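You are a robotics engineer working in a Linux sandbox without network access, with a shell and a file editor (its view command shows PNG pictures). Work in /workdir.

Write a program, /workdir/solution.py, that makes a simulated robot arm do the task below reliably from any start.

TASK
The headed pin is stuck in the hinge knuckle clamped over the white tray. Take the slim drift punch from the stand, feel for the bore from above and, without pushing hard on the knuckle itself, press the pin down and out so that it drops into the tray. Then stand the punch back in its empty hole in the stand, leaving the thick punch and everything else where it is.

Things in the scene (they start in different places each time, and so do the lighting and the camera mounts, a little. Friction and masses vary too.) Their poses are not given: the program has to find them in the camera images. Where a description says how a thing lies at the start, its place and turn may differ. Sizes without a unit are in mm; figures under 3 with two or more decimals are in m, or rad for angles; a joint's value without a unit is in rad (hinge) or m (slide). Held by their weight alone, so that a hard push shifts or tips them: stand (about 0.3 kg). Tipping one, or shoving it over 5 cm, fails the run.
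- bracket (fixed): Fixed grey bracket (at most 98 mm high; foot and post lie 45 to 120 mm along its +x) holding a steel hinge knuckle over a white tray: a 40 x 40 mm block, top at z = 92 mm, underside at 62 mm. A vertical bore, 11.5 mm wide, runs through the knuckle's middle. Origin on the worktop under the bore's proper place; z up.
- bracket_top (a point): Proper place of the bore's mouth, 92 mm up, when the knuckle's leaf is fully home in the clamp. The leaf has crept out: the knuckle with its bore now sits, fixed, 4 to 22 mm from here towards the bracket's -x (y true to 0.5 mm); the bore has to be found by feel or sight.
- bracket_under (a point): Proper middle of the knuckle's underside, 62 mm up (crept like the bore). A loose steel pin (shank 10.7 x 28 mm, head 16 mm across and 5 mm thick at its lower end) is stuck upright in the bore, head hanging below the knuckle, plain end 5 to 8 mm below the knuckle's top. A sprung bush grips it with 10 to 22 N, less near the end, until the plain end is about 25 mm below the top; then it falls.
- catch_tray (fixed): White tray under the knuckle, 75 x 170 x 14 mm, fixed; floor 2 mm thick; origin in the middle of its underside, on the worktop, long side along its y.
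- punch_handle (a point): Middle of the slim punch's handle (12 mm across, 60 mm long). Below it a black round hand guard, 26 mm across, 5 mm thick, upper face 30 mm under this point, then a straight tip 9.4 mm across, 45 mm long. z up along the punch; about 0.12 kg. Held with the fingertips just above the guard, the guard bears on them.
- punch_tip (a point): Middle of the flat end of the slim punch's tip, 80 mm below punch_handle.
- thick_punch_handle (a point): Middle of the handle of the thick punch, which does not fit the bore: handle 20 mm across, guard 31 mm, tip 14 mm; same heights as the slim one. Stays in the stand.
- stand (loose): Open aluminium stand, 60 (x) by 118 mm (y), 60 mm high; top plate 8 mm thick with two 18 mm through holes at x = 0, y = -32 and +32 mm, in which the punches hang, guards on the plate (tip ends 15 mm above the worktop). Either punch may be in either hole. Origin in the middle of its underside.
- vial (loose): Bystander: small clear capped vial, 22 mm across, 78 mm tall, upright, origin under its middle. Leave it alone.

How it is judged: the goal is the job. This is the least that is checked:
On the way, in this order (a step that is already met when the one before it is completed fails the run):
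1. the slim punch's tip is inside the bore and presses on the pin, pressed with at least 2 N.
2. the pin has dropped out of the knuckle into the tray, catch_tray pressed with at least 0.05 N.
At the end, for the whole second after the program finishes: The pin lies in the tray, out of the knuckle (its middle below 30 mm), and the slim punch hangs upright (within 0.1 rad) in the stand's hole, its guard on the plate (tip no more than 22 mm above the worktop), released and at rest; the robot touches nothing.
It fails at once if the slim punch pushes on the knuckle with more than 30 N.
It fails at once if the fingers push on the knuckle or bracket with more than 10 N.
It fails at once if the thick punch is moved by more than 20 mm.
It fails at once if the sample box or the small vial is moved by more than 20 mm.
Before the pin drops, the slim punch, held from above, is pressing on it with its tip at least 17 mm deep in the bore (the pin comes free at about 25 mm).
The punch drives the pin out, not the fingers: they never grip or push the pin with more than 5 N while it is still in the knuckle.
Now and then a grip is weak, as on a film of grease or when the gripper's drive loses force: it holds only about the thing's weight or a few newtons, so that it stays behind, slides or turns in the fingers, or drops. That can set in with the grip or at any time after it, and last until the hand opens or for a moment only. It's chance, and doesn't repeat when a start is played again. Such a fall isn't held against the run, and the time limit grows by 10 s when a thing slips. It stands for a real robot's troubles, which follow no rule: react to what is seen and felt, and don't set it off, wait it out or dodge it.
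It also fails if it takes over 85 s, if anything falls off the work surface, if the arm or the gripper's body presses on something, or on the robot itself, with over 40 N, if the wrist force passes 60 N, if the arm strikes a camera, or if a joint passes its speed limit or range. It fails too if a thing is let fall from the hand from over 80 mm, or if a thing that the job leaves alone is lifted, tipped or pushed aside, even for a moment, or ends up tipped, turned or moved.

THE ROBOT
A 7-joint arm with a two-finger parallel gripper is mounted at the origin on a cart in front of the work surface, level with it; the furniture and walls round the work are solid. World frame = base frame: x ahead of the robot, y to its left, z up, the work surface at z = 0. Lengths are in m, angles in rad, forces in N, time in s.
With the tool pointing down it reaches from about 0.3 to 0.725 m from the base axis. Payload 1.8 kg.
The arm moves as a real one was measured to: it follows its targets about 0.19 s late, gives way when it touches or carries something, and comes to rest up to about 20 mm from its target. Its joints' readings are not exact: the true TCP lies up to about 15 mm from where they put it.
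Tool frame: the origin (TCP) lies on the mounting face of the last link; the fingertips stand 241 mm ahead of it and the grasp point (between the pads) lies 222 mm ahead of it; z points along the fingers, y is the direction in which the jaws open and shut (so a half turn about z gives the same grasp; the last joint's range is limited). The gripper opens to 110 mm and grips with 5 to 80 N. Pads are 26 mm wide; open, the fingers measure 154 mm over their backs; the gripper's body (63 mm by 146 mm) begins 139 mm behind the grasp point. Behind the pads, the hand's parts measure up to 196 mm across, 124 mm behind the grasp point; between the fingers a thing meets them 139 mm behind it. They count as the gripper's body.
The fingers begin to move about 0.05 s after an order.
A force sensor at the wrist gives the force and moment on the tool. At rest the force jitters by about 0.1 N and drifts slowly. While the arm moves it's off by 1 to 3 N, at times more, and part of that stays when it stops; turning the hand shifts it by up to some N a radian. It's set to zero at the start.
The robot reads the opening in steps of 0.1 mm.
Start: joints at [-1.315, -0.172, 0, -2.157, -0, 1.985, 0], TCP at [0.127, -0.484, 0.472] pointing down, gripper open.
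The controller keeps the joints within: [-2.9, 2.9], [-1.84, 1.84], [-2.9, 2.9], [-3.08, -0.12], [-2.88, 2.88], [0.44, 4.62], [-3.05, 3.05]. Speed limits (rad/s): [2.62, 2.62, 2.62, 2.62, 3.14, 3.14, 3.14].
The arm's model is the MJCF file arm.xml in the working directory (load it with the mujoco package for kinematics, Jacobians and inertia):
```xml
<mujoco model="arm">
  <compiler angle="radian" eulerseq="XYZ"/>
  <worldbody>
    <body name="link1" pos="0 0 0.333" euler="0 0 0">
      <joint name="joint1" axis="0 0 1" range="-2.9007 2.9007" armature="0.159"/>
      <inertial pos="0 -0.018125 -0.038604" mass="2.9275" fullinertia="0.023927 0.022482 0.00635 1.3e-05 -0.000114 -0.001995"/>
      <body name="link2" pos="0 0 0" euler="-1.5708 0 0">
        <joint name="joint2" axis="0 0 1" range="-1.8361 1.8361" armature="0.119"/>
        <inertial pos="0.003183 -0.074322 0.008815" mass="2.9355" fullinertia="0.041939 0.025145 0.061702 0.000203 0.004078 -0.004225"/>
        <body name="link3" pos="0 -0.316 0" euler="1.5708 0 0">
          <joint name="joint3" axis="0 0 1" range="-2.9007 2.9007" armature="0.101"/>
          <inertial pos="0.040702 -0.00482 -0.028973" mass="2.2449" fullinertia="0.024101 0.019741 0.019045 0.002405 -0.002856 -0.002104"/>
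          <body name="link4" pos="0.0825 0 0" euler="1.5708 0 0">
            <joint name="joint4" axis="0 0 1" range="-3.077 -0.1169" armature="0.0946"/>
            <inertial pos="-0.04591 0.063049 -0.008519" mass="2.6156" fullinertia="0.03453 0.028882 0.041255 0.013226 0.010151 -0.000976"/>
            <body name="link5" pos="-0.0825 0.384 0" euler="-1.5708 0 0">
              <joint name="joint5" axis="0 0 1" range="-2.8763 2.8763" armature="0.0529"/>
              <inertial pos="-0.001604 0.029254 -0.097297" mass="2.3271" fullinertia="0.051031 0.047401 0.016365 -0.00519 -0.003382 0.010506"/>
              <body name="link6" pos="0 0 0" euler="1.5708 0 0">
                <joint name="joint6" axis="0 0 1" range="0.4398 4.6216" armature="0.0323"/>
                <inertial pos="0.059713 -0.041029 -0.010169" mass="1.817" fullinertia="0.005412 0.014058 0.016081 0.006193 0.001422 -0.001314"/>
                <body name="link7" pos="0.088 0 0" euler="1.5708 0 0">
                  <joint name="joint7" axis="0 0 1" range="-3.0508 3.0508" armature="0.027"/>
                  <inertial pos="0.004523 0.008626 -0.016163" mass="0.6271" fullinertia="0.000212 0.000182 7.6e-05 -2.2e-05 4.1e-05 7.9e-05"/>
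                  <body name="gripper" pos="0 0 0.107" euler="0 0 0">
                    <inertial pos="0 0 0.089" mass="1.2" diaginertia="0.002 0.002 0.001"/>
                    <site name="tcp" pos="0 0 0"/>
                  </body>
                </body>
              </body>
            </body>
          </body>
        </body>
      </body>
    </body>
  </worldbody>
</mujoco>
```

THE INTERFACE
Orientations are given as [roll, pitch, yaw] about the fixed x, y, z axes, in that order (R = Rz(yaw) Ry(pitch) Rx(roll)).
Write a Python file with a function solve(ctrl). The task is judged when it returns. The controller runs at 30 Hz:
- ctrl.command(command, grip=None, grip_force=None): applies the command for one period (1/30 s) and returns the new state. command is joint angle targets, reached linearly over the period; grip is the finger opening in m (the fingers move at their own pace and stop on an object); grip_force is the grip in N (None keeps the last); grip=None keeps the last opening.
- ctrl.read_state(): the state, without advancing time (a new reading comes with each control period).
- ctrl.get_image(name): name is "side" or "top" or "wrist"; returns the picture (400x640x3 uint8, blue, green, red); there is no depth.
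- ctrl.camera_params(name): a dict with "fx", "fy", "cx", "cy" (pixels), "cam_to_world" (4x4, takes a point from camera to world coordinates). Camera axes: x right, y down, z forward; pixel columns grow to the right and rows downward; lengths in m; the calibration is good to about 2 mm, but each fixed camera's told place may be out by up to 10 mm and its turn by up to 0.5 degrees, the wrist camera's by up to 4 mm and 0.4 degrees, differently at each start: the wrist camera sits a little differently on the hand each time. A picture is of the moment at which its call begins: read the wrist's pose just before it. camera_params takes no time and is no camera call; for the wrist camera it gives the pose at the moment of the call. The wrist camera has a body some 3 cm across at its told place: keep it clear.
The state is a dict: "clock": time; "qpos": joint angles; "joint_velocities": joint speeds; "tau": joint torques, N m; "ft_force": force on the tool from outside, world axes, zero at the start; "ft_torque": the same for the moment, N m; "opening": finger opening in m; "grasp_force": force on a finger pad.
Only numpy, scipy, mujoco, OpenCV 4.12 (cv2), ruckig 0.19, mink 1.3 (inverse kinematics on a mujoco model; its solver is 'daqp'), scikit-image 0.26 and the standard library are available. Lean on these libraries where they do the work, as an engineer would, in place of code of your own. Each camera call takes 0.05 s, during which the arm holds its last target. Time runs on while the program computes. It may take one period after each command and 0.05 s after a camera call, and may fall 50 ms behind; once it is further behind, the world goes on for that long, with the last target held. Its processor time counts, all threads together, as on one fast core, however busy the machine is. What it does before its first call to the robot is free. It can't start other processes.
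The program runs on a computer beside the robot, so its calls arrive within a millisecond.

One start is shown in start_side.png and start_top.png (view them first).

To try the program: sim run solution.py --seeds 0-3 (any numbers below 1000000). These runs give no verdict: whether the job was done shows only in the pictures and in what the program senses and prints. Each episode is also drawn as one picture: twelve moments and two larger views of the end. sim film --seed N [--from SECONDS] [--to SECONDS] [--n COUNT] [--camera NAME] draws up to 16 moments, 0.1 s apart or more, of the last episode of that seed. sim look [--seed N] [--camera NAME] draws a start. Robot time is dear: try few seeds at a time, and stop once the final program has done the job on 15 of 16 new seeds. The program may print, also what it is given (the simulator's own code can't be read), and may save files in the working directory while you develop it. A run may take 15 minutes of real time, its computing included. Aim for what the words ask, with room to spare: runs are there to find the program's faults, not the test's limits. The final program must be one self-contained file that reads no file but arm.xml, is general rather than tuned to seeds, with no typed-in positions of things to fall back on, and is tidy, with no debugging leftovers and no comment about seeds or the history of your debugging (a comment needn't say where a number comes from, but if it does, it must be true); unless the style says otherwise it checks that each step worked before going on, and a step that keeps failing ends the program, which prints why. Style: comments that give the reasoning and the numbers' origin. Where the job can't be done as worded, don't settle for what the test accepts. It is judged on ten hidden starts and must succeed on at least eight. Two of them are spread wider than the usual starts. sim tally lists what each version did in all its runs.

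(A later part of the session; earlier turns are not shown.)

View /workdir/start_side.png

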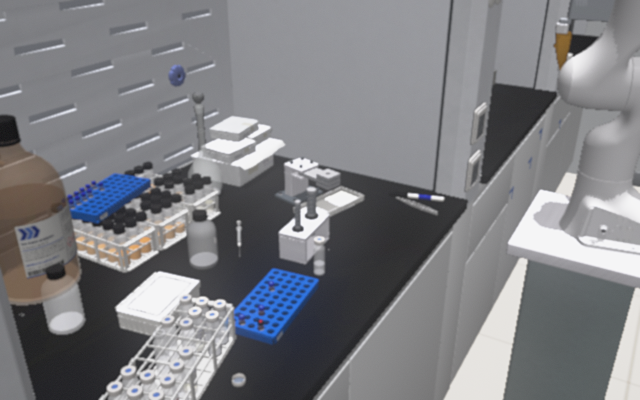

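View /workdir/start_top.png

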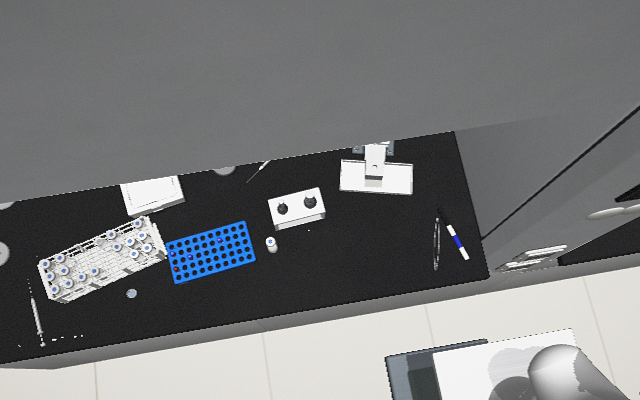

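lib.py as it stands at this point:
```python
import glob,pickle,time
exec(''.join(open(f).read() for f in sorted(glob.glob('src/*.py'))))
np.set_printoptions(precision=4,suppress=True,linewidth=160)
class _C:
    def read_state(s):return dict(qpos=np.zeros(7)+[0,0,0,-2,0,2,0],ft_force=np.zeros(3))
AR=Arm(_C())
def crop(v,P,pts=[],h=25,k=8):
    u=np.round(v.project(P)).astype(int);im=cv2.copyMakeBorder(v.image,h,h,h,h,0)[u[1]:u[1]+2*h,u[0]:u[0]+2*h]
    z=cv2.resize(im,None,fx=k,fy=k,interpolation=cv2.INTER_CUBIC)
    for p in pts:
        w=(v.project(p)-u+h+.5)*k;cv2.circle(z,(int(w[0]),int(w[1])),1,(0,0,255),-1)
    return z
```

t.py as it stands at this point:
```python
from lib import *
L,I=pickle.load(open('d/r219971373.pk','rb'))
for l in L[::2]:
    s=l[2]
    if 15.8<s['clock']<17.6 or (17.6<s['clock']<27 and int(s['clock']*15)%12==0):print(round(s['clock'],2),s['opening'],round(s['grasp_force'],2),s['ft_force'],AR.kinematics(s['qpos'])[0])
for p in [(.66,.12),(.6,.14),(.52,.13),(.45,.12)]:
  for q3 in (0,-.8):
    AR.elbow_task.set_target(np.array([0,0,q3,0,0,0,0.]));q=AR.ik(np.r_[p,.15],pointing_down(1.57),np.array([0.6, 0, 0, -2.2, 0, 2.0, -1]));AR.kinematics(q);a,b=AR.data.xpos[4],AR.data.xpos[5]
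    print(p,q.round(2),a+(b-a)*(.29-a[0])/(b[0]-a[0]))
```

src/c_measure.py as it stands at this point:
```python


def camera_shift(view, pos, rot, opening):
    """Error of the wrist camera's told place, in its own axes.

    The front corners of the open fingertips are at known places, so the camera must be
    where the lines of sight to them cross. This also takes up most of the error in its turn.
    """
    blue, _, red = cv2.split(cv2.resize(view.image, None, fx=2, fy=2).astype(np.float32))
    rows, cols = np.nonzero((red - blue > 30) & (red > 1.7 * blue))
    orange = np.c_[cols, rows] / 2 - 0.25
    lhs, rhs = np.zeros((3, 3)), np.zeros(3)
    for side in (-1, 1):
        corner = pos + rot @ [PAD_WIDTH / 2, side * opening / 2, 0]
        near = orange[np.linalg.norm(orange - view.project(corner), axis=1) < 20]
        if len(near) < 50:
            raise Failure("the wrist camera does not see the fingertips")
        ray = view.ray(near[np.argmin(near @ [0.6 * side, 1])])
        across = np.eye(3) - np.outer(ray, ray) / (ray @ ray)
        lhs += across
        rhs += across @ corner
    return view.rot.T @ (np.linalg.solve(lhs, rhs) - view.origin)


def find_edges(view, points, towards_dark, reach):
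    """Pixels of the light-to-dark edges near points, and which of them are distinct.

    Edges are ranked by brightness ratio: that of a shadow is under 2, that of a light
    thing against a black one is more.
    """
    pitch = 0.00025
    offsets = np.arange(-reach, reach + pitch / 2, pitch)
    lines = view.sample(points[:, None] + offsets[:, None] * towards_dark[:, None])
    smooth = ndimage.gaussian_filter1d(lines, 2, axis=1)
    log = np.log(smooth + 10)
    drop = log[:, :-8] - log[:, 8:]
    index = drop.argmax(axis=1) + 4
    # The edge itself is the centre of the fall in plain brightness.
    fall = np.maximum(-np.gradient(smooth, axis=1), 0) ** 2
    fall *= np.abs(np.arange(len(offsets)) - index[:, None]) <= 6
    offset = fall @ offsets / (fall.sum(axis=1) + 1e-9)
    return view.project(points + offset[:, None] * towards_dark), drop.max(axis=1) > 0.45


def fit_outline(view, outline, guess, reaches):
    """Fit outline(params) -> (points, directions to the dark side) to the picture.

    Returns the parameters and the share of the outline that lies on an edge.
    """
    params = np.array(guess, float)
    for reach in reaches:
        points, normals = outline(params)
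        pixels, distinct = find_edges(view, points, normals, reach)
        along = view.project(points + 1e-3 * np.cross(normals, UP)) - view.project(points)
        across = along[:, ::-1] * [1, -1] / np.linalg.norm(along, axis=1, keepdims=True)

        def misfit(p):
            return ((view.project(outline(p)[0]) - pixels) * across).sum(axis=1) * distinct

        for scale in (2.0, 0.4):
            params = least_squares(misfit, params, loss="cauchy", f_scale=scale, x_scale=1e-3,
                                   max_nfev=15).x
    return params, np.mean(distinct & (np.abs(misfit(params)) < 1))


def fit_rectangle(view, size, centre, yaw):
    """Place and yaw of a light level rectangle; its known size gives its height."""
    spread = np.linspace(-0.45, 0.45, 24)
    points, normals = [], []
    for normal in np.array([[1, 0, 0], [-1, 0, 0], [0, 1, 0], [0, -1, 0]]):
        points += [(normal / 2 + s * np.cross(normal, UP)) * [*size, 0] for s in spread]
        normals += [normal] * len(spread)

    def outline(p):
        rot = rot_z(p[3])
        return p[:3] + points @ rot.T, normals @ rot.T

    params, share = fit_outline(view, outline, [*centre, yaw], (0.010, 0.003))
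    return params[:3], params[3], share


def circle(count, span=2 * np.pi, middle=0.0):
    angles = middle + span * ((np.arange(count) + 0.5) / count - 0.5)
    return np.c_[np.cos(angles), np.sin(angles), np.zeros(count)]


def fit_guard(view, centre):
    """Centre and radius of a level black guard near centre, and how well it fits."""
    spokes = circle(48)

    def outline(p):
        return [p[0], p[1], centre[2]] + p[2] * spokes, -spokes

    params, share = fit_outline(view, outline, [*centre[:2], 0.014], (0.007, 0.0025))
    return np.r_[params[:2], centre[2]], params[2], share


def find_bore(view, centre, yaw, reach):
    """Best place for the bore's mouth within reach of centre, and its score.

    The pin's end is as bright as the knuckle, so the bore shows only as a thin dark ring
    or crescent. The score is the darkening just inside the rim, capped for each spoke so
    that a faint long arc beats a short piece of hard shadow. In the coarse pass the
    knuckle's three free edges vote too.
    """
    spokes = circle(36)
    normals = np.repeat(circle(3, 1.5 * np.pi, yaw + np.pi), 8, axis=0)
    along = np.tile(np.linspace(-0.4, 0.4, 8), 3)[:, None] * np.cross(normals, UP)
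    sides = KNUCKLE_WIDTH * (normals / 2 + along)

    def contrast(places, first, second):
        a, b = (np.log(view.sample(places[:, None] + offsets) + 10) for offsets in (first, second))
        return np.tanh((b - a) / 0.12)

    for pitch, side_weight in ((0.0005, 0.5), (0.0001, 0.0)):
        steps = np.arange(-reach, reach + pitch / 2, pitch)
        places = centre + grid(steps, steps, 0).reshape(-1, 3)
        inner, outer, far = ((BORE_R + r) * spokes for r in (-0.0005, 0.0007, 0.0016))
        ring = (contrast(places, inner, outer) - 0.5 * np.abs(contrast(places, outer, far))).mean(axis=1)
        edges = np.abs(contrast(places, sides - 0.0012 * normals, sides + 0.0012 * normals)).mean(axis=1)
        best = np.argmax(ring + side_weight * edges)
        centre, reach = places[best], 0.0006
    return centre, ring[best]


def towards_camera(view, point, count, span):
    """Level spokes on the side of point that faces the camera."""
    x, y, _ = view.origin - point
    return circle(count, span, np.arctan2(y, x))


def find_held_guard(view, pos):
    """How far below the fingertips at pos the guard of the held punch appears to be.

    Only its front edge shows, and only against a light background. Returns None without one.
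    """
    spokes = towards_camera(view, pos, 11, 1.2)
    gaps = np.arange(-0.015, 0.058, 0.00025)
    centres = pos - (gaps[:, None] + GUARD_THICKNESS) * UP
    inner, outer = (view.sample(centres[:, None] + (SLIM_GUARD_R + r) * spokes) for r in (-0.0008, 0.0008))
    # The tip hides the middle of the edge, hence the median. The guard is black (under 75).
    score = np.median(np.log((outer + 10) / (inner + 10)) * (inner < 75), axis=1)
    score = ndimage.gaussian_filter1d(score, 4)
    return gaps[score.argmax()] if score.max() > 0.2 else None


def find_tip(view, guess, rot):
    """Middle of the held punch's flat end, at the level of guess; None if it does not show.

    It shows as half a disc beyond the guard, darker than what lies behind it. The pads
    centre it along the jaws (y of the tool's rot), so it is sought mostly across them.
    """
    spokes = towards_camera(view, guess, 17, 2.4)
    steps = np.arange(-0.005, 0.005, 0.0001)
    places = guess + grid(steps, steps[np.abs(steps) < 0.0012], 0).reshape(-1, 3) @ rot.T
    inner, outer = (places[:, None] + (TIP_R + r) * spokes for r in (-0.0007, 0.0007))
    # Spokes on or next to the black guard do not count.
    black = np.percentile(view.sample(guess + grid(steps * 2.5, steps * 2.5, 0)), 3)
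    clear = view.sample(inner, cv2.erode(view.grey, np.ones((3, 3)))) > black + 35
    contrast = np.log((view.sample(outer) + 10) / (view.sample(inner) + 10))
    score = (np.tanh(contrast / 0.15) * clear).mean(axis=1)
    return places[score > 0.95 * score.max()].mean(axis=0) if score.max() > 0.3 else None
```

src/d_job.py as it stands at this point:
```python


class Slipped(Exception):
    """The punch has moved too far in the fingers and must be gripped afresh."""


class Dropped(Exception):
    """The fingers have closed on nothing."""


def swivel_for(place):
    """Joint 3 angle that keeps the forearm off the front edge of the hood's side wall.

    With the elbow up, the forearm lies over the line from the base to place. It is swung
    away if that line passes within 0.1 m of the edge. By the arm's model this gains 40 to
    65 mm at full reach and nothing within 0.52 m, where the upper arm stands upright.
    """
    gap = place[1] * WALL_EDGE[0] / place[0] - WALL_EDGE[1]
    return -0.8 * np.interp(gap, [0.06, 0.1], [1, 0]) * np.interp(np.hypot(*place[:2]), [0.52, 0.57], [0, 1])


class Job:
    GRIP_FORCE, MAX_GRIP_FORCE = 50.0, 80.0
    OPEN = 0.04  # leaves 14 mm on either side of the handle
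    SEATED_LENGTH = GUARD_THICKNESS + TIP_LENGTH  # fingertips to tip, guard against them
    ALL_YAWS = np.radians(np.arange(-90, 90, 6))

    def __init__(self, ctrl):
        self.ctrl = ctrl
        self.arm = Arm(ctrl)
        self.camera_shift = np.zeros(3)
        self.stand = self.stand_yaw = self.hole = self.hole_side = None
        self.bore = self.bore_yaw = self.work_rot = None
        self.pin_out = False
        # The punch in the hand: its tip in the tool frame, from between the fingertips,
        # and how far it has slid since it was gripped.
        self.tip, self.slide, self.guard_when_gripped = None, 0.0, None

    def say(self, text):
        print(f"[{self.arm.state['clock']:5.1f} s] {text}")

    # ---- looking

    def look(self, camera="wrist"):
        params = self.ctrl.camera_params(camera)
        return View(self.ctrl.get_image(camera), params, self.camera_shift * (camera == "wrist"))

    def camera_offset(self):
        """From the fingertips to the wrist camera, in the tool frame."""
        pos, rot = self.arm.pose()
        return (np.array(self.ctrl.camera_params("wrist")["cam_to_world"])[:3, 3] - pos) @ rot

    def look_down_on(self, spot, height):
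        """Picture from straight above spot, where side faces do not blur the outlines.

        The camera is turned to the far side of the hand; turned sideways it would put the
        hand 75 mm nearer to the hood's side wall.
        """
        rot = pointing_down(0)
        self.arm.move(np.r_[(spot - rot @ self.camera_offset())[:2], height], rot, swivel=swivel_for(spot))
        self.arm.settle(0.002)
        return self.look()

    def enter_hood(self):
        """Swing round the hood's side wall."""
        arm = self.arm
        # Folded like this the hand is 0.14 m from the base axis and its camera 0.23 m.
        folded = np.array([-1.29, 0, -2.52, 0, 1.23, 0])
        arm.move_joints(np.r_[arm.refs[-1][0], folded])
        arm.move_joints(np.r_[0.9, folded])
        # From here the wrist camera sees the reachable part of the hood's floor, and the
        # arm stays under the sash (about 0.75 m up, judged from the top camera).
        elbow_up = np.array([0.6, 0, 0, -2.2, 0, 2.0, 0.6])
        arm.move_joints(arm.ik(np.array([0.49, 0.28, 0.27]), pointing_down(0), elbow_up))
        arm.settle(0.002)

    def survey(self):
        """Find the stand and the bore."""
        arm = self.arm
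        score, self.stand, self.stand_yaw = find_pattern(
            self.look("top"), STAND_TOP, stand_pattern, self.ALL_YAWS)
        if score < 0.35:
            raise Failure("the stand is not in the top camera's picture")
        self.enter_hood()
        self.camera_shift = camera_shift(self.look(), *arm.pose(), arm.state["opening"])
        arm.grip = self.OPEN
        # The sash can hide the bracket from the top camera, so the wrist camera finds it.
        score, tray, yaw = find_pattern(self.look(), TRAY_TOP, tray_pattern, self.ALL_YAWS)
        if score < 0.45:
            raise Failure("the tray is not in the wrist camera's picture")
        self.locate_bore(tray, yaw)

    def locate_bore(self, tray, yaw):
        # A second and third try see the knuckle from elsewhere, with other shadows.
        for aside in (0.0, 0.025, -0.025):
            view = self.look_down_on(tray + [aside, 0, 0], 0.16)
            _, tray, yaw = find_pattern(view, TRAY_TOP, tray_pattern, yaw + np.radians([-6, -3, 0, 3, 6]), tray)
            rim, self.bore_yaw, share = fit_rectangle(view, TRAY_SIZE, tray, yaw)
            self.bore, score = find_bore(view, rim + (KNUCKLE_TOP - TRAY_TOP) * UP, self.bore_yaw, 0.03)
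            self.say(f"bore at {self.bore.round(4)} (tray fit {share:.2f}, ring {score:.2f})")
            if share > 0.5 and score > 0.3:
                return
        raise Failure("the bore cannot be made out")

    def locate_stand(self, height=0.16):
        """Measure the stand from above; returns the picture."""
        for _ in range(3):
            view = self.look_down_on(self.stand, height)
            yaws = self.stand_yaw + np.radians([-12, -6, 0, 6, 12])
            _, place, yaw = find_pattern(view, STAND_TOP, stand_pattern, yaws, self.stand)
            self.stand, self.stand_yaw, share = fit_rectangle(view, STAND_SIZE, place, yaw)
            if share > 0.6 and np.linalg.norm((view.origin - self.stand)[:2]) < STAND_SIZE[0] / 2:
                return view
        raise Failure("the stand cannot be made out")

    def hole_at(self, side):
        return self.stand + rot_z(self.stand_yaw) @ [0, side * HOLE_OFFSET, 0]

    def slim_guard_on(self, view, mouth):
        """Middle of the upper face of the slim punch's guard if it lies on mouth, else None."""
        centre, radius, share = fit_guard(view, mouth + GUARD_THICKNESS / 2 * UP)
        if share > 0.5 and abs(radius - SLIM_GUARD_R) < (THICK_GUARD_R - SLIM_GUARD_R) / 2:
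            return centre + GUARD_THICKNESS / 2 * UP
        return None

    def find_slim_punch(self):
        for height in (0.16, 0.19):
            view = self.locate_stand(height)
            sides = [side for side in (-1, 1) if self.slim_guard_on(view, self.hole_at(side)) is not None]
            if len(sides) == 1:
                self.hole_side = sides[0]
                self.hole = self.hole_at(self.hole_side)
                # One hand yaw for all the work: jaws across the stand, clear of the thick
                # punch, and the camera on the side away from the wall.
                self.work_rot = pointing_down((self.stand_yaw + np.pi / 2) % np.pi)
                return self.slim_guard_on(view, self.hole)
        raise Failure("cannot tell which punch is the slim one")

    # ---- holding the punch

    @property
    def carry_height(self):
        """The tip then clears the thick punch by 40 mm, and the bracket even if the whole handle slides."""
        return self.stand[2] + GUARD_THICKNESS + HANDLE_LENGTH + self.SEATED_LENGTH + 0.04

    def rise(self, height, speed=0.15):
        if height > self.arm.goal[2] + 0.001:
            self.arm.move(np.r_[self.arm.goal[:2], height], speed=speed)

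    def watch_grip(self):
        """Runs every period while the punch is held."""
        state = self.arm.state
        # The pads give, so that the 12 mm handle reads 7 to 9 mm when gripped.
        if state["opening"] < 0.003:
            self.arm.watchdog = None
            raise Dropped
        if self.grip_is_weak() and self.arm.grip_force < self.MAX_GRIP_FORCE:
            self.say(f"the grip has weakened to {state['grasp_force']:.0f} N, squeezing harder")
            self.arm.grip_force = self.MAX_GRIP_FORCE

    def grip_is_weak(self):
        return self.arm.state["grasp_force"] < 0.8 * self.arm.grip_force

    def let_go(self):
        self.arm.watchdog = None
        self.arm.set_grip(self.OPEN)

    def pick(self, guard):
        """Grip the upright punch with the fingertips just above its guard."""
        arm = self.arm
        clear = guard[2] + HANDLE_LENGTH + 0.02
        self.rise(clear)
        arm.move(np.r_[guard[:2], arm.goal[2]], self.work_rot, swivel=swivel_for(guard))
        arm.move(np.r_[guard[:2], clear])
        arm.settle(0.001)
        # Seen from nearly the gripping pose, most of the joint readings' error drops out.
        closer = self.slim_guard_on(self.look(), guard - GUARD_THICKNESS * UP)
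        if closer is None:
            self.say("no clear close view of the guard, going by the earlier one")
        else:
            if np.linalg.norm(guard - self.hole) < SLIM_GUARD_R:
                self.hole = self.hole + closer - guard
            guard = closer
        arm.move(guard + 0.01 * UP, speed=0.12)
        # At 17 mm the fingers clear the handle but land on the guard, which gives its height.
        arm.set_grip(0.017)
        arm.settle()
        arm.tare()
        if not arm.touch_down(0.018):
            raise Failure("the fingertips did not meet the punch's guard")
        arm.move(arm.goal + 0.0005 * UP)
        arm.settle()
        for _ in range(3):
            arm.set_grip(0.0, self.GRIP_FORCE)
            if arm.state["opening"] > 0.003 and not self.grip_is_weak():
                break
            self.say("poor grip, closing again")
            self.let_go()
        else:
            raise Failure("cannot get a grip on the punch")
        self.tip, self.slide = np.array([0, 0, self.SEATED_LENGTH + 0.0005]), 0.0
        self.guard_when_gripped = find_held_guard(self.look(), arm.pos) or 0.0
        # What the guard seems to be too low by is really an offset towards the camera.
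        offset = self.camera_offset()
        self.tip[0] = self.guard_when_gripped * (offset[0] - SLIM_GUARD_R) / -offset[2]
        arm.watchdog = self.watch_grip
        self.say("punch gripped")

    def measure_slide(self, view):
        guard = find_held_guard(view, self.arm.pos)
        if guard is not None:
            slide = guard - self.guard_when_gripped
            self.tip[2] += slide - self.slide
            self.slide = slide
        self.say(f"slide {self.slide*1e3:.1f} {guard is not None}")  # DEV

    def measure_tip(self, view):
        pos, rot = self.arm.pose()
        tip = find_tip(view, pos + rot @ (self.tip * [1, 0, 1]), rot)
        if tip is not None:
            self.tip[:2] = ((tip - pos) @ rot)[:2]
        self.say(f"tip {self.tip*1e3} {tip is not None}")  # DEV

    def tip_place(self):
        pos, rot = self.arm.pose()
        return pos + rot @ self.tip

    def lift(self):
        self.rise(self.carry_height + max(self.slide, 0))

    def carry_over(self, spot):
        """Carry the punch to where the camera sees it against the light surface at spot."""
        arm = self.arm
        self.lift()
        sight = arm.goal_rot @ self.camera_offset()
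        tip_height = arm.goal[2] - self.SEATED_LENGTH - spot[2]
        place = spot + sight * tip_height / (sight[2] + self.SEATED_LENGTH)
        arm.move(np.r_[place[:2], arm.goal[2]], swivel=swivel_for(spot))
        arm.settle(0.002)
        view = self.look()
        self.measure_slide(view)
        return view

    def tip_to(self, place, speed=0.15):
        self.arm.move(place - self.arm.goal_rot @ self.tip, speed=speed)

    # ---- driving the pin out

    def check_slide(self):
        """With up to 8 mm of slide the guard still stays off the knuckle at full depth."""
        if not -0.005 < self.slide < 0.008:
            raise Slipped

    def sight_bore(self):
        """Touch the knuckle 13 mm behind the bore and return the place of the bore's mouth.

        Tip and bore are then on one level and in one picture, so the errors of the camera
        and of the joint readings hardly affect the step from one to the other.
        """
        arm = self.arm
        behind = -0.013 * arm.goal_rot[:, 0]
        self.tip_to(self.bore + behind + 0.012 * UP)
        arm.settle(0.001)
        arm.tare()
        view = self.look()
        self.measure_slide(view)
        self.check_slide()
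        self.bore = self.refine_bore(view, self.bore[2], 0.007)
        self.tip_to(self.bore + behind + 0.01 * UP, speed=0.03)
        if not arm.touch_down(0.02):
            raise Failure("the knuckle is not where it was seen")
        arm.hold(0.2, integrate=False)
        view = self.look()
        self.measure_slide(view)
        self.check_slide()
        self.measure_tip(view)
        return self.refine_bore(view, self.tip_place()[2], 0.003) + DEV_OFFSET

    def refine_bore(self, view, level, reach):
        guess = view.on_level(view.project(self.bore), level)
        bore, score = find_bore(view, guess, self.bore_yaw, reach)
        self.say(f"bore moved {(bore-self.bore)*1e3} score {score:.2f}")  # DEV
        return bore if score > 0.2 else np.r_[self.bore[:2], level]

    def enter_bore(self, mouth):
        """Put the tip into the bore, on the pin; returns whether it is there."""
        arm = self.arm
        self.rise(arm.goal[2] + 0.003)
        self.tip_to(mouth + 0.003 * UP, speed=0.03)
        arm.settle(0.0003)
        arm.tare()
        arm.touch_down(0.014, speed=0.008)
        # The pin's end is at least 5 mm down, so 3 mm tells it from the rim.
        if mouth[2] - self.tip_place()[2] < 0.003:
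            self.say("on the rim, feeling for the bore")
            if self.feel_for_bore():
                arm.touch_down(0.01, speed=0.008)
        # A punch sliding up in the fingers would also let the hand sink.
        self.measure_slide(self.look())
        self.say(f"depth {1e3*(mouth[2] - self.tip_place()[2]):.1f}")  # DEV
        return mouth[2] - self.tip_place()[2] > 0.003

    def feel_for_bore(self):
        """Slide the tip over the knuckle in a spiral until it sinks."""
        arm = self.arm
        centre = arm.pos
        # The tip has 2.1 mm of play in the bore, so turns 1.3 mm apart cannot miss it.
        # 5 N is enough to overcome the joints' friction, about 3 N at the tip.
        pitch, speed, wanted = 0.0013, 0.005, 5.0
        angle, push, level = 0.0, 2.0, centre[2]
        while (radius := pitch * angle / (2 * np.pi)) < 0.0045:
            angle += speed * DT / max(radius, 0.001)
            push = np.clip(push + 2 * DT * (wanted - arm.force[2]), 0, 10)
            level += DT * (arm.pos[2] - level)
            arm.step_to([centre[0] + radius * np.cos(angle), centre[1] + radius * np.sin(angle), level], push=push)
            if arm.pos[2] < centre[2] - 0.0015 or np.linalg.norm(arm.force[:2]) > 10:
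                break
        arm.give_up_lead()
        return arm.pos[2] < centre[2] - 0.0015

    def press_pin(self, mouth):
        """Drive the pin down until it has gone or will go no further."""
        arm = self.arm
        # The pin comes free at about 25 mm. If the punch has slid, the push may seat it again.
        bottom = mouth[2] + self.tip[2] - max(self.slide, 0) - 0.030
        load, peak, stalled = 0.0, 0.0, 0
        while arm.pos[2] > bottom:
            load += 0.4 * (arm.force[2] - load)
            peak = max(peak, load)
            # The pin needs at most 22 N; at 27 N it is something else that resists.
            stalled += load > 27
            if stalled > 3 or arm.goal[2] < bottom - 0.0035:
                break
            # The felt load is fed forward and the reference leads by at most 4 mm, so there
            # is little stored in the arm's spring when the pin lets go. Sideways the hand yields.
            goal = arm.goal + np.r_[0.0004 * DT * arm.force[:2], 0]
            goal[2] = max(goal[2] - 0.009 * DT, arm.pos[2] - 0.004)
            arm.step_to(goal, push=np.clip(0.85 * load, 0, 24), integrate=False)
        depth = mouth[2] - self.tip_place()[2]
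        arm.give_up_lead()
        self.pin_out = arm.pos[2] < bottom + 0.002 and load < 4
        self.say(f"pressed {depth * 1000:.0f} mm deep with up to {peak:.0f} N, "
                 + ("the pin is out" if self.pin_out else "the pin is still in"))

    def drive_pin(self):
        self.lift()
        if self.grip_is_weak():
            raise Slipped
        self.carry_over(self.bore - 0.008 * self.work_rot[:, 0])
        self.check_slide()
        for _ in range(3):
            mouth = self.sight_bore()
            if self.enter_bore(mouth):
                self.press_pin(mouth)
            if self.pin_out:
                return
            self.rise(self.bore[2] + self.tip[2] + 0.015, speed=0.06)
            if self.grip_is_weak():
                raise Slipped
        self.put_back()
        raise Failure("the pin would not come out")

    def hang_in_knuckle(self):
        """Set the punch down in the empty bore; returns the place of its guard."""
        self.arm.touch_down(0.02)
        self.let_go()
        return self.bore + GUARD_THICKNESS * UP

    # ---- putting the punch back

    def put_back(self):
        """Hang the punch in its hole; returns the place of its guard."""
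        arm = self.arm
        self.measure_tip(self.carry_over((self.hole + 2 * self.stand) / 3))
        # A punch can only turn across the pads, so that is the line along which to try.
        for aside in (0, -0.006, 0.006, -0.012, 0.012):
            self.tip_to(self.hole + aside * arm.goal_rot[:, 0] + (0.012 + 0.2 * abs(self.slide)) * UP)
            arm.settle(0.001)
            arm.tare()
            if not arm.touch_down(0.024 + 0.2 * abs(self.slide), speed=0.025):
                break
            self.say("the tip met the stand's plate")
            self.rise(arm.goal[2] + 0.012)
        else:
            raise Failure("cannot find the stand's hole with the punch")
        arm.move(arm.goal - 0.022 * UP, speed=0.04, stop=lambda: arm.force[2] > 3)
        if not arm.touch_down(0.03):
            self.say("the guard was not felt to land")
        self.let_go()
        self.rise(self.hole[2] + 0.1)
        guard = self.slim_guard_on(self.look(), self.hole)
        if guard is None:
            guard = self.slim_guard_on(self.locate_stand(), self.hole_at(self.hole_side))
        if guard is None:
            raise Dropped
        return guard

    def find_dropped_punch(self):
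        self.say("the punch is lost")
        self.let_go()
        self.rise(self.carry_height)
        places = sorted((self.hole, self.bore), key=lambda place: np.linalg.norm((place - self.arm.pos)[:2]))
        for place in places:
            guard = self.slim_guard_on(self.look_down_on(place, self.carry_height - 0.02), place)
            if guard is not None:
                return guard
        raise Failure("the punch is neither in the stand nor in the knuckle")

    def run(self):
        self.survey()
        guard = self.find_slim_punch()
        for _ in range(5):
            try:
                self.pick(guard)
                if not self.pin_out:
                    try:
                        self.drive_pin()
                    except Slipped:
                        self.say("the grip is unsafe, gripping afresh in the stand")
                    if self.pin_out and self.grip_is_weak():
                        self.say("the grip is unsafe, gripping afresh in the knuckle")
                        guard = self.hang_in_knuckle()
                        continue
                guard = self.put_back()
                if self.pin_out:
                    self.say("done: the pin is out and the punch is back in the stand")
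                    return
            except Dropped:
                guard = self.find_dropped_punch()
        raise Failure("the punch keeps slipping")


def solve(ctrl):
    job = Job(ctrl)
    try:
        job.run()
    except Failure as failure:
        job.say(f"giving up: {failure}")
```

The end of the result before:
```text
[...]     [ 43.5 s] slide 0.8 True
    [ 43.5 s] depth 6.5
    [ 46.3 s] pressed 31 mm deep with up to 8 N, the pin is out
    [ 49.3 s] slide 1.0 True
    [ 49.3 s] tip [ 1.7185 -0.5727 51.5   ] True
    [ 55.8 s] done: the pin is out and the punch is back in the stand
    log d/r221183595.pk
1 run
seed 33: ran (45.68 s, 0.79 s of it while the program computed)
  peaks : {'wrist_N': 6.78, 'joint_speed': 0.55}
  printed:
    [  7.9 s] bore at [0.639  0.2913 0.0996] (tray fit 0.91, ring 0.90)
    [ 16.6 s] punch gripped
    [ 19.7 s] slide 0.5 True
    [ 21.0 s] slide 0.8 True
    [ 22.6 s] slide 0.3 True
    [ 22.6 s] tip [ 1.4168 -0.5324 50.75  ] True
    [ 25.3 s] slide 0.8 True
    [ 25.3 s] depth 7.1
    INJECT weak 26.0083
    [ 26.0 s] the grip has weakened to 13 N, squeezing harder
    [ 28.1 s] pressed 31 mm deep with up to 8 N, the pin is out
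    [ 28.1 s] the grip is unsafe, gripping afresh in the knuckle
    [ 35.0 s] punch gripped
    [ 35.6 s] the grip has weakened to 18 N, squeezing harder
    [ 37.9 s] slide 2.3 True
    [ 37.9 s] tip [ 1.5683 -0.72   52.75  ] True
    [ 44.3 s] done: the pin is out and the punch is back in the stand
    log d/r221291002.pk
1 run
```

```bash
cd /workdir; cat > t.py <<'E'
from lib import *
L,I=pickle.load(open('d/old/r220933718.pk','rb'))
for l in L:
    s=l[2]
    if 28.2<s['clock']<29.6:print(round(s['clock'],2),round(s['opening'],4),round(s['grasp_force'],2),s['ft_force'],AR.kinematics(s['qpos'])[0])
cv2.imwrite('m.png',np.hstack([i[3] for i in I[-2:]]))
E
python t.py; sim film --seed 30 --from 28.4 --to 30.2 --n 12 --camera wrist; cp $(ls -t pics/part* | head -1) m2.png
```

View /workdir/m.png

View /workdir/m2.png

```text
28.21 0.017 0.39 [ 0.2188 -0.3393  0.7632] [0.4918 0.3735 0.0712]
28.24 0.017 0.39 [ 0.2407 -0.3657  0.8775] [0.4918 0.3735 0.0712]
28.27 0.0154 0.8 [-0.0432 -0.3884  1.2201] [0.4917 0.3735 0.0712]
28.31 0.009 48.94 [ 0.2561 -0.5684  0.8826] [0.4912 0.3733 0.0713]
28.34 0.0088 50.25 [ 0.0722 -0.8069 -0.4317] [0.491  0.3732 0.0714]
28.38 0.0088 50.26 [ 0.1561 -0.6663 -0.4226] [0.4909 0.3731 0.0714]
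28.41 0.0088 50.27 [ 0.0546 -0.5036  0.1347] [0.4908 0.373  0.0713]
28.49 0.0091 15.68 [ 0.0511 -0.3688  0.4957] [0.4908 0.373  0.0713]
28.52 0.0097 9.57 [-0.0213 -0.4695  0.4196] [0.4908 0.373  0.0713]
28.56 0.0099 8.41 [ 0.0543 -0.5177  0.4168] [0.4908 0.373  0.0713]
28.59 0.01 8.11 [ 0.0795 -0.499   0.4039] [0.4908 0.373  0.0713]
28.62 0.01 8.01 [ 0.0829 -0.4381 -0.0181] [0.4908 0.373  0.0713]
28.66 0.01 7.87 [-0.1934 -0.6124 -0.9561] [0.4909 0.3731 0.0715]
28.69 0.01 7.91 [-0.1723 -0.4373 -1.5427] [0.491  0.3732 0.0719]
28.73 0.01 7.97 [-0.0182 -0.7461 -2.0524] [0.4911 0.3733 0.0726]
28.76 0.01 7.98 [ 0.0801 -0.5056 -1.9038] [0.4912 0.3733 0.0737]
28.79 0.0099 7.99 [ 0.3198 -0.5351 -2.2084] [0.4912 0.3734 0.0755]
28.82 0.0099 7.99 [ 0.3895 -1.0245 -2.5275] [0.4913 0.3734 0.0779]
28.86 0.0099 7.99 [ 0.2504 -0.3575 -2.4899] [0.4913 0.3734 0.0809]
28.89 0.0099 7.99 [ 0.1209 -0.6369 -2.0138] [0.4914 0.3735 0.0847]
28.93 0.0099 7.99 [ 0.2119 -0.3235 -1.9653] [0.4915 0.3736 0.0891]
28.96 0.0099 7.99 [ 0.1982 -0.9197 -1.7789] [0.4916 0.3737 0.0939]
28.99 0.0097 7.99 [ 0.0284 -0.2587 -1.6852] [0.4917 0.3737 0.0991]
29.02 0.0096 7.99 [ 0.2285 -0.3904 -1.0073] [0.4918 0.3738 0.1044]
29.06 0.0093 7.99 [ 0.5744 -0.3372  0.0553] [0.4919 0.3738 0.1098]
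29.09 0.009 7.98 [ 1.0512 -0.7884 -0.3192] [0.4918 0.3738 0.1152]
29.12 0.0083 7.97 [ 0.1487 -0.5312 -1.0197] [0.4918 0.3738 0.1205]
29.16 0.0072 7.91 [ 0.3437 -0.6169 -0.9169] [0.4917 0.3737 0.1258]
29.19 0.0042 0.0 [ 0.2006 -0.3876 -0.2719] [0.4915 0.3736 0.1309]
29.23 0.002 0.0 [-0.2664  0.1528 -0.3209] [0.4914 0.3735 0.1361]
29.26 0.001 0.0 [ 0.0546 -0.0413 -0.3085] [0.4912 0.3734 0.1413]
29.29 0.0023 0.0 [ 0.0579 -0.1912 -0.7324] [0.4911 0.3733 0.1465]
29.32 0.0099 0.0 [ 0.4676 -0.1309  5.7406] [0.4906 0.3729 0.1502]
29.36 0.0206 0.0 [ 0.0818 -0.406   1.4939] [0.4905 0.3728 0.1524]
29.39 0.0303 0.0 [ 0.4055 -0.1354  0.169 ] [0.4904 0.3727 0.1529]
29.43 0.0352 0.0 [ 0.6218 -0.0964  0.7429] [0.4905 0.3728 0.1531]
29.46 0.0376 0.0 [ 0.1541 -0.2863 -0.252 ] [0.4905 0.3728 0.153 ]
29.49 0.0388 0.0 [ 0.233  -0.2841 -0.1321] [0.4904 0.3727 0.1527]
29.52 0.0394 0.0 [ 0.1382 -0.2667 -0.4089] [0.4902 0.3726 0.1525]
29.56 0.0397 0.0 [-0.0475 -0.5946 -0.2564] [0.4901 0.3725 0.1524]
29.59 0.0398 0.0 [ 0.0137 -0.5934 -0.3773] [0.4901 0.3725 0.1523]
picture: /workdir/pics/part_3_30.png
```

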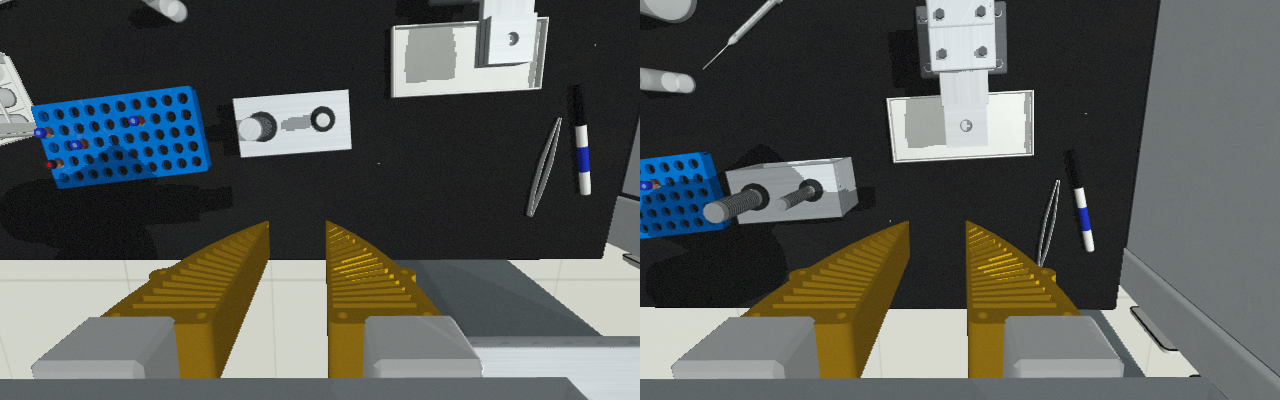

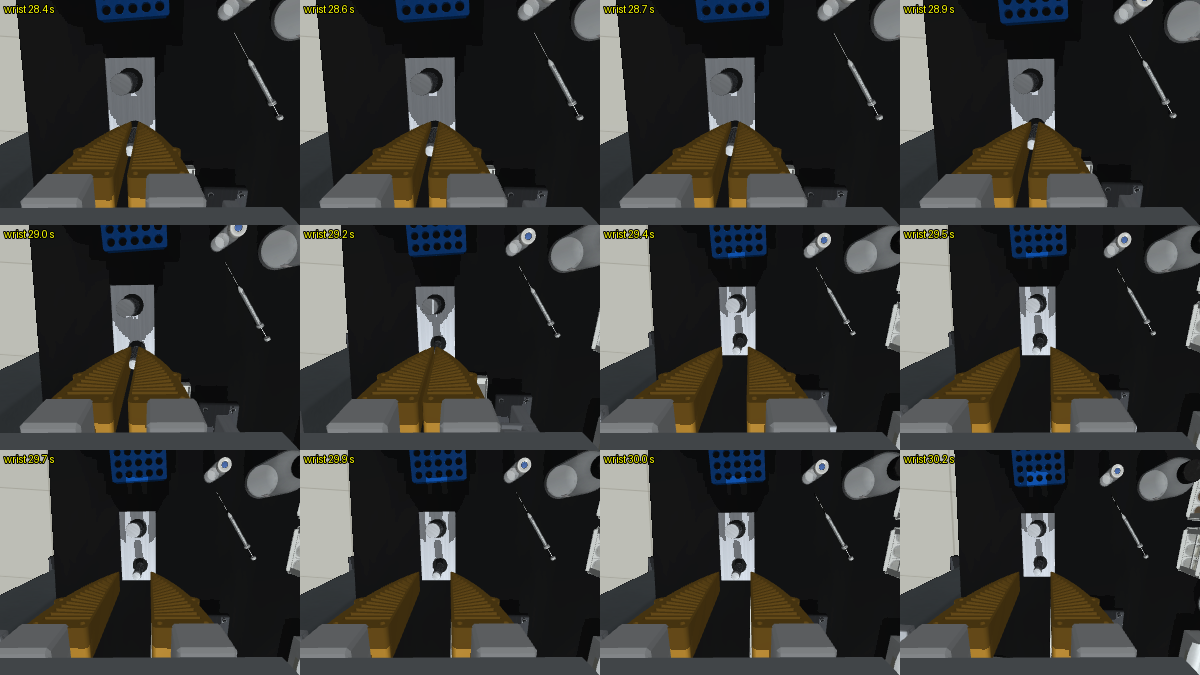

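```bash
cd /workdir; python - <<'E'
s=open('src/c_measure.py').read()
a=s.index('def fit_guard');b=s.index('def find_bore')
s=s[:a]+'''def fit_guard(view, centre):
    """Centre and radius of a level black guard within 12 mm of centre, and how well it fits."""
    spokes = circle(48)
    steps = np.arange(-0.012, 0.0121, 0.001)
    places = centre + grid(steps, steps, 0).reshape(-1, 3)
    # These radii lie on the guard and off it for the slim punch and the thick one alike.
    on, off = (np.log(view.sample(places[:, None] + r * spokes) + 10)
               for r in (SLIM_GUARD_R - 0.0015, THICK_GUARD_R + 0.0015))
    start = places[np.argmax(np.tanh(off - on).mean(axis=1))]

    def outline(p):
        return [p[0], p[1], centre[2]] + p[2] * spokes, -spokes

    params, share = fit_outline(view, outline, [*start[:2], 0.014], (0.005, 0.0025))
    return np.r_[params[:2], centre[2]], params[2], share


'''+s[b:]
s=s.replace("that of a shadow is under 2, that of a light\n    thing against a black one is more.","that of a shadow is about 2, that of a light\n    thing against a black one is more.")
open('src/c_measure.py','w').write(s)

s=open('src/d_job.py').read()
def cut(a,b,new):
    global s
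    i=s.index(a);j=s.index(b,i);s=s[:i]+new+s[j:]
def rep(a,b):
    global s
    assert s.count(a)==1,(a,s.count(a));s=s.replace(a,b)
rep("    GRIP_FORCE, MAX_GRIP_FORCE = 50.0, 80.0\n","    GRIP_FORCE = 50.0  # ample friction for the punch's weight and for feeling about\n")
rep("gains 40 to\n    65 mm at full reach and nothing within 0.52 m,","gains 40 to\n    65 mm beyond 0.6 m and nothing within 0.52 m,")
rep("self.stand_yaw = self.hole = self.hole_side = None","self.stand_yaw = self.hole_side = self.hole_correction = None")
rep("        self.pin_out = False\n","        self.pin_out = self.weakness_reported = False\n")
cut('''        score, self.stand, self.stand_yaw = find_pattern(''','''        score, tray, yaw = find_pattern(self.look()''','''        stand = find_pattern(self.look("top"), STAND_TOP, stand_pattern, self.ALL_YAWS)
        self.enter_hood()
        self.camera_shift = camera_shift(self.look(), *arm.pose(), arm.state["opening"])
        arm.grip = self.OPEN
        # The sash hides the back of the hood from the top camera, and often the bracket.
        view = self.look()
        if stand[0] < 0.45:
            stand = find_pattern(view, STAND_TOP, stand_pattern, self.ALL_YAWS)
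        score, self.stand, self.stand_yaw = stand
        if score < 0.45:
            raise Failure("the stand is nowhere to be seen")
''')
rep("find_pattern(self.look(), TRAY_TOP","find_pattern(view, TRAY_TOP")
rep("the tray is not in the wrist camera's picture","the tray is nowhere to be seen")
rep('''    def slim_guard_on(''','''    @property
    def hole(self):
        """The slim punch's hole, as the hand finds it when turned for the work."""
        return self.hole_at(self.hole_side) + self.hole_correction

    def slim_guard_on(''')
rep("                self.hole = self.hole_at(self.hole_side)\n","")
rep("return self.slim_guard_on(view, self.hole)\n","return self.slim_guard_on(view, self.hole_at(self.hole_side))\n")
cut("        if self.grip_is_weak() and self.arm.grip_force <","    def let_go",'''        if self.grip_is_weak() and not self.weakness_reported:
            self.say(f"the grip has weakened to {state['grasp_force']:.0f} N")
        self.weakness_reported = self.grip_is_weak()

    def grip_is_weak(self):
        return self.arm.state["grasp_force"] < 0.8 * self.GRIP_FORCE

''')
cut("    def pick(self","        arm.move(guard + 0.01",'''    def hover_over(self, guard):
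        """Bring the open fingers over the upright punch; returns the place of its guard as seen from there."""
        arm = self.arm
        clear = guard[2] + HANDLE_LENGTH + 0.02
        for height in (clear, clear + 0.02):
            self.rise(height)
            arm.move(np.r_[guard[:2], arm.goal[2]], self.work_rot, swivel=swivel_for(guard))
            arm.move(np.r_[guard[:2], height])
            arm.settle(0.001)
            # Seen from nearly the gripping pose, most of the joint readings' error drops out.
            closer = self.slim_guard_on(self.look(), guard - GUARD_THICKNESS * UP)
            if closer is not None:
                if self.hole_correction is None:
                    self.hole_correction = closer - guard
                return closer
        raise Failure("the slim punch's guard cannot be made out from close by")

    def pick(self, guard):
        """Grip the punch with the fingertips just above its guard."""
        arm = self.arm
''')
rep('''    def carry_over(''','''    def draw_out(self, mouth):
        """Lift the punch out of the hole or the bore; returns False if it was left hanging there.

        A grip that weakens while the tip is still well inside is given up: the punch is
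        safe where it is and can be gripped afresh. The arm needs about 15 mm to stop.
        """
        arm = self.arm

        def unsafe():
            return self.grip_is_weak() and self.tip_place()[2] < mouth[2] - 0.02

        top = np.r_[arm.goal[:2], self.carry_height + max(self.slide, 0)]
        if not (unsafe() or arm.move(top, speed=0.15, stop=unsafe)):
            return True
        self.say("setting the punch down to grip it afresh")
        arm.hold(0.3)
        arm.touch_down(TIP_LENGTH + 0.005, speed=0.015)
        self.let_go()
        return False

    def carry_over(''')
cut("    def lift(self)","    def draw_out","")
rep("        self.lift()\n        sight","        self.rise(self.carry_height + max(self.slide, 0))\n        sight")
rep('''        self.tip_to(self.bore + behind + 0.012 * UP)
''','''        # The slide is known to about a fifth.
        margin = 0.2 * abs(self.slide)
        self.tip_to(self.bore + behind + (0.012 + margin) * UP)
''')
cut("        self.measure_slide(view)\n        self.check_slide()\n        self.bore =","        view = self.look()\n        self.measure_slide(view)\n        self.check_slide()\n        self.measure_tip",'''        self.measure_slide(view)
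        self.bore = self.refine_bore(view, self.bore[2], 0.007)
        self.tip_to(self.bore + behind + (0.01 + margin) * UP, speed=0.03)
        if not arm.touch_down(0.02 + 2 * margin):
            raise Slipped
        arm.hold(0.2, integrate=False)
        if self.grip_is_weak():
            self.say("closing again while the punch stands on the knuckle")
            arm.set_grip(2 * HANDLE_R + 0.002)
            arm.set_grip(0.0)
''')
cut("        load, peak, stalled =","            # The felt load",'''        load = peak = 0.0
        # The pin needs at most 22 N, and the knuckle must not get 30 N.
        while arm.pos[2] > bottom and arm.goal[2] > bottom - 0.0035 and load < 25:
            load += 0.4 * (arm.force[2] - load)
            peak = max(peak, load)
''')
rep("0.85 * load, 0, 24)","0.85 * load, 0, 22)")
cut("    def drive_pin","        for _ in range(3):\n            mouth",'''    def drive_pin(self):
        if self.grip_is_weak():
            raise Slipped
        self.carry_over(self.bore - 0.008 * self.work_rot[:, 0])
        # With a weak grip the knuckle is now the nearer support, however far the punch has slid.
        if not self.grip_is_weak():
            self.check_slide()
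''')
rep('''speed=0.06)
            if self.grip_is_weak():
                raise Slipped
''','''speed=0.06)
''')
cut("    def hang_in_knuckle","    # ---- putting","")
rep('''        if not arm.touch_down(0.03):
            self.say("the guard was not felt to land")
''','''        if not arm.touch_down(0.03):
            raise Failure("the punch's guard does not land on the stand")
''')
cut("        guard = self.slim_guard_on(self.look(), self.hole)","\n\ndef solve",'''        guard = self.slim_guard_on(self.look(), self.hole)
        if guard is None:
            raise Dropped
        return guard

    def find_dropped_punch(self):
        """Place of the guard if the punch hangs in the stand or in the knuckle."""
        self.say("looking for the punch")
        self.let_go()
        self.rise(self.carry_height)
        height = self.carry_height - 0.03
        places = [(self.hole, lambda: self.slim_guard_on(self.locate_stand(height), self.hole_at(self.hole_side))),
                  (self.bore, lambda: self.slim_guard_on(self.look_down_on(self.bore, height), self.bore))]
        for _, look_there in sorted(places, key=lambda place: np.linalg.norm(place[0] - self.arm.pos)):
            if (guard := look_there()) is not None:
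                return guard
        raise Failure("the punch has fallen and hangs neither in the stand nor in the knuckle")

    def work_with_punch(self, guard):
        """Do as much of the job as one grip allows; returns where the guard then is."""
        guard = self.hover_over(guard)
        self.pick(guard)
        if not self.draw_out(guard - GUARD_THICKNESS * UP):
            return guard
        if not self.pin_out:
            try:
                self.drive_pin()
            except Slipped:
                self.say("the punch is not held well, gripping it afresh in the stand")
            if self.pin_out and not self.draw_out(self.bore):
                return self.bore + GUARD_THICKNESS * UP
        return self.put_back()

    def run(self):
        self.survey()
        guard = self.find_slim_punch()
        for _ in range(5):
            try:
                guard = self.work_with_punch(guard)
            except Dropped:
                guard = self.find_dropped_punch()
            if self.pin_out and np.linalg.norm(guard - self.hole) < 0.02:
                self.say("done: the pin is out and the punch is back in the stand")
                return
        raise Failure("the punch keeps slipping")
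''')
open('src/d_job.py','w').write(s)
E
cat > t.py <<'E'
from lib import *
import os
# offline checks on the stored pictures: top-camera scores, best false match, and the missed punch
Y=Job.ALL_YAWS
for f in sorted(glob.glob('d/old/r*')+glob.glob('d/r*'))[-18:]:
    L,I=pickle.load(open(f,'rb'));v=View(I[0][3],I[0][2]);sc,p,y=find_pattern(v,.06,stand_pattern,Y)
    im=I[0][3].copy();cv2.circle(im,tuple(int(x) for x in v.project(p)),42,(25,25,25),-1);fs=find_pattern(View(im,I[0][2]),.06,stand_pattern,Y)[0]
    w=View(I[1][3],I[1][2]);ts,tp,ty=find_pattern(w,.014,tray_pattern,Y);im=I[1][3].copy();cv2.circle(im,tuple(int(x) for x in w.project(tp)),70,(25,25,25),-1);ft=find_pattern(View(im,I[1][2]),.014,tray_pattern,Y)[0]
    print(f[-12:],'stand %.2f false %.2f'%(sc,fs),p[:2],round(y,2),'tray %.2f false %.2f'%(ts,ft),tp[:2],round(ty,2))
L,I=pickle.load(open('d/old/r220933718.pk','rb'));n,s,p,im=I[1];sh=camera_shift(View(im,p),*AR.kinematics(s['qpos']),s['opening'])
v=View(I[-2][3],I[-2][2],sh);c=find_pattern(v,.06,stand_pattern,Y);p,y,q=fit_rectangle(v,STAND_SIZE,c[1],c[2])
for sg in(-1,1):
  for off in (0,.006):h=p+rot_z(y)@[off,sg*.032,.0025];g=fit_guard(v,h);print(g[0]-h,g[1:])
E
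python t.py
```

```text
219650499.pk stand 0.61 false 0.41 [0.374 0.422] 0.21 tray 0.92 false 0.67 [0.569 0.2  ] -0.31
219905870.pk stand 0.56 false 0.39 [0.449 0.419] -0.21 tray 0.93 false 0.63 [0.614 0.209] -0.21
219908212.pk stand 0.63 false 0.38 [0.407 0.29 ] 0.0 tray 0.86 false 0.65 [0.641 0.287] -0.21
219948003.pk stand 0.70 false 0.43 [0.476 0.233] -0.21 tray 0.90 false 0.66 [0.62 0.2 ] 0.21
219971373.pk stand 0.52 false 0.38 [0.464 0.296] 0.0 tray 0.86 false 0.66 [0.635 0.299] -0.21
220041360.pk stand 0.48 false 0.42 [0.389 0.269] -0.1 tray 0.85 false 0.60 [0.542 0.206] -0.31
220378277.pk stand 0.66 false 0.37 [0.365 0.377] 0.1 tray 0.83 false 0.67 [0.53  0.098] -0.31
220464773.pk stand 0.55 false 0.43 [0.494 0.398] -0.1 tray 0.90 false 0.67 [0.599 0.311] -0.21
220468291.pk stand 0.67 false 0.38 [0.44  0.188] 0.21 tray 0.95 false 0.71 [0.617 0.251] 0.0
220471902.pk stand 0.60 false 0.46 [0.398 0.32 ] 0.0 tray 0.92 false 0.65 [0.527 0.215] 0.1
220480045.pk stand 0.58 false 0.39 [0.383 0.332] 0.0 tray 0.91 false 0.62 [0.515 0.215] -0.21
220562318.pk stand 0.69 false 0.43 [0.44  0.275] -0.31 tray 0.69 false 0.61 [0.683 0.242] 0.0
220566202.pk stand 0.58 false 0.38 [0.458 0.245] 0.0 tray 0.76 false 0.66 [0.662 0.233] 0.1
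220566251.pk stand 0.64 false 0.38 [0.344 0.29 ] 0.1 tray 0.77 false 0.62 [0.641 0.212] -0.1
220933718.pk stand 0.72 false 0.40 [0.461 0.401] 0.1 tray 0.92 false 0.58 [0.56  0.203] 0.0
221055935.pk stand 0.77 false 0.38 [0.449 0.347] -0.21 tray 0.62 false 0.61 [0.563 0.131] 0.0
221183595.pk stand 0.61 false 0.37 [0.407 0.272] -0.1 tray 0.81 false 0.64 [0.653 0.278] -0.1
221291002.pk stand 0.64 false 0.38 [0.473 0.335] 0.21 tray 0.78 false 0.67 [0.644 0.272] -0.1
[0.0026 0.0013 0.    ] (np.float64(0.012689718489722107), np.float64(1.0))
[-0.0033  0.0009  0.    ] (np.float64(0.01268918409595519), np.float64(1.0))
[-0.0002  0.0001  0.    ] (np.float64(0.015374003589285187), np.float64(0.7291666666666666))
[-0.0062 -0.0003  0.    ] (np.float64(0.015355545281891958), np.float64(0.7083333333333334))
```

```bash
cd /workdir; cat > t.py <<'E'
from lib import *
o=[]
for n in ('221055935','220562318','220041360'):
    f=(glob.glob(f'd/old/r{n}*')+glob.glob(f'd/r{n}*'))[0];L,I=pickle.load(open(f,'rb'))
    o.append(np.hstack([I[1][3],cv2.resize(I[0][3][100:330,200:568],(640,400))]))
cv2.imwrite('m.png',np.vstack(o))
E
python t.py
```

View /workdir/m.png

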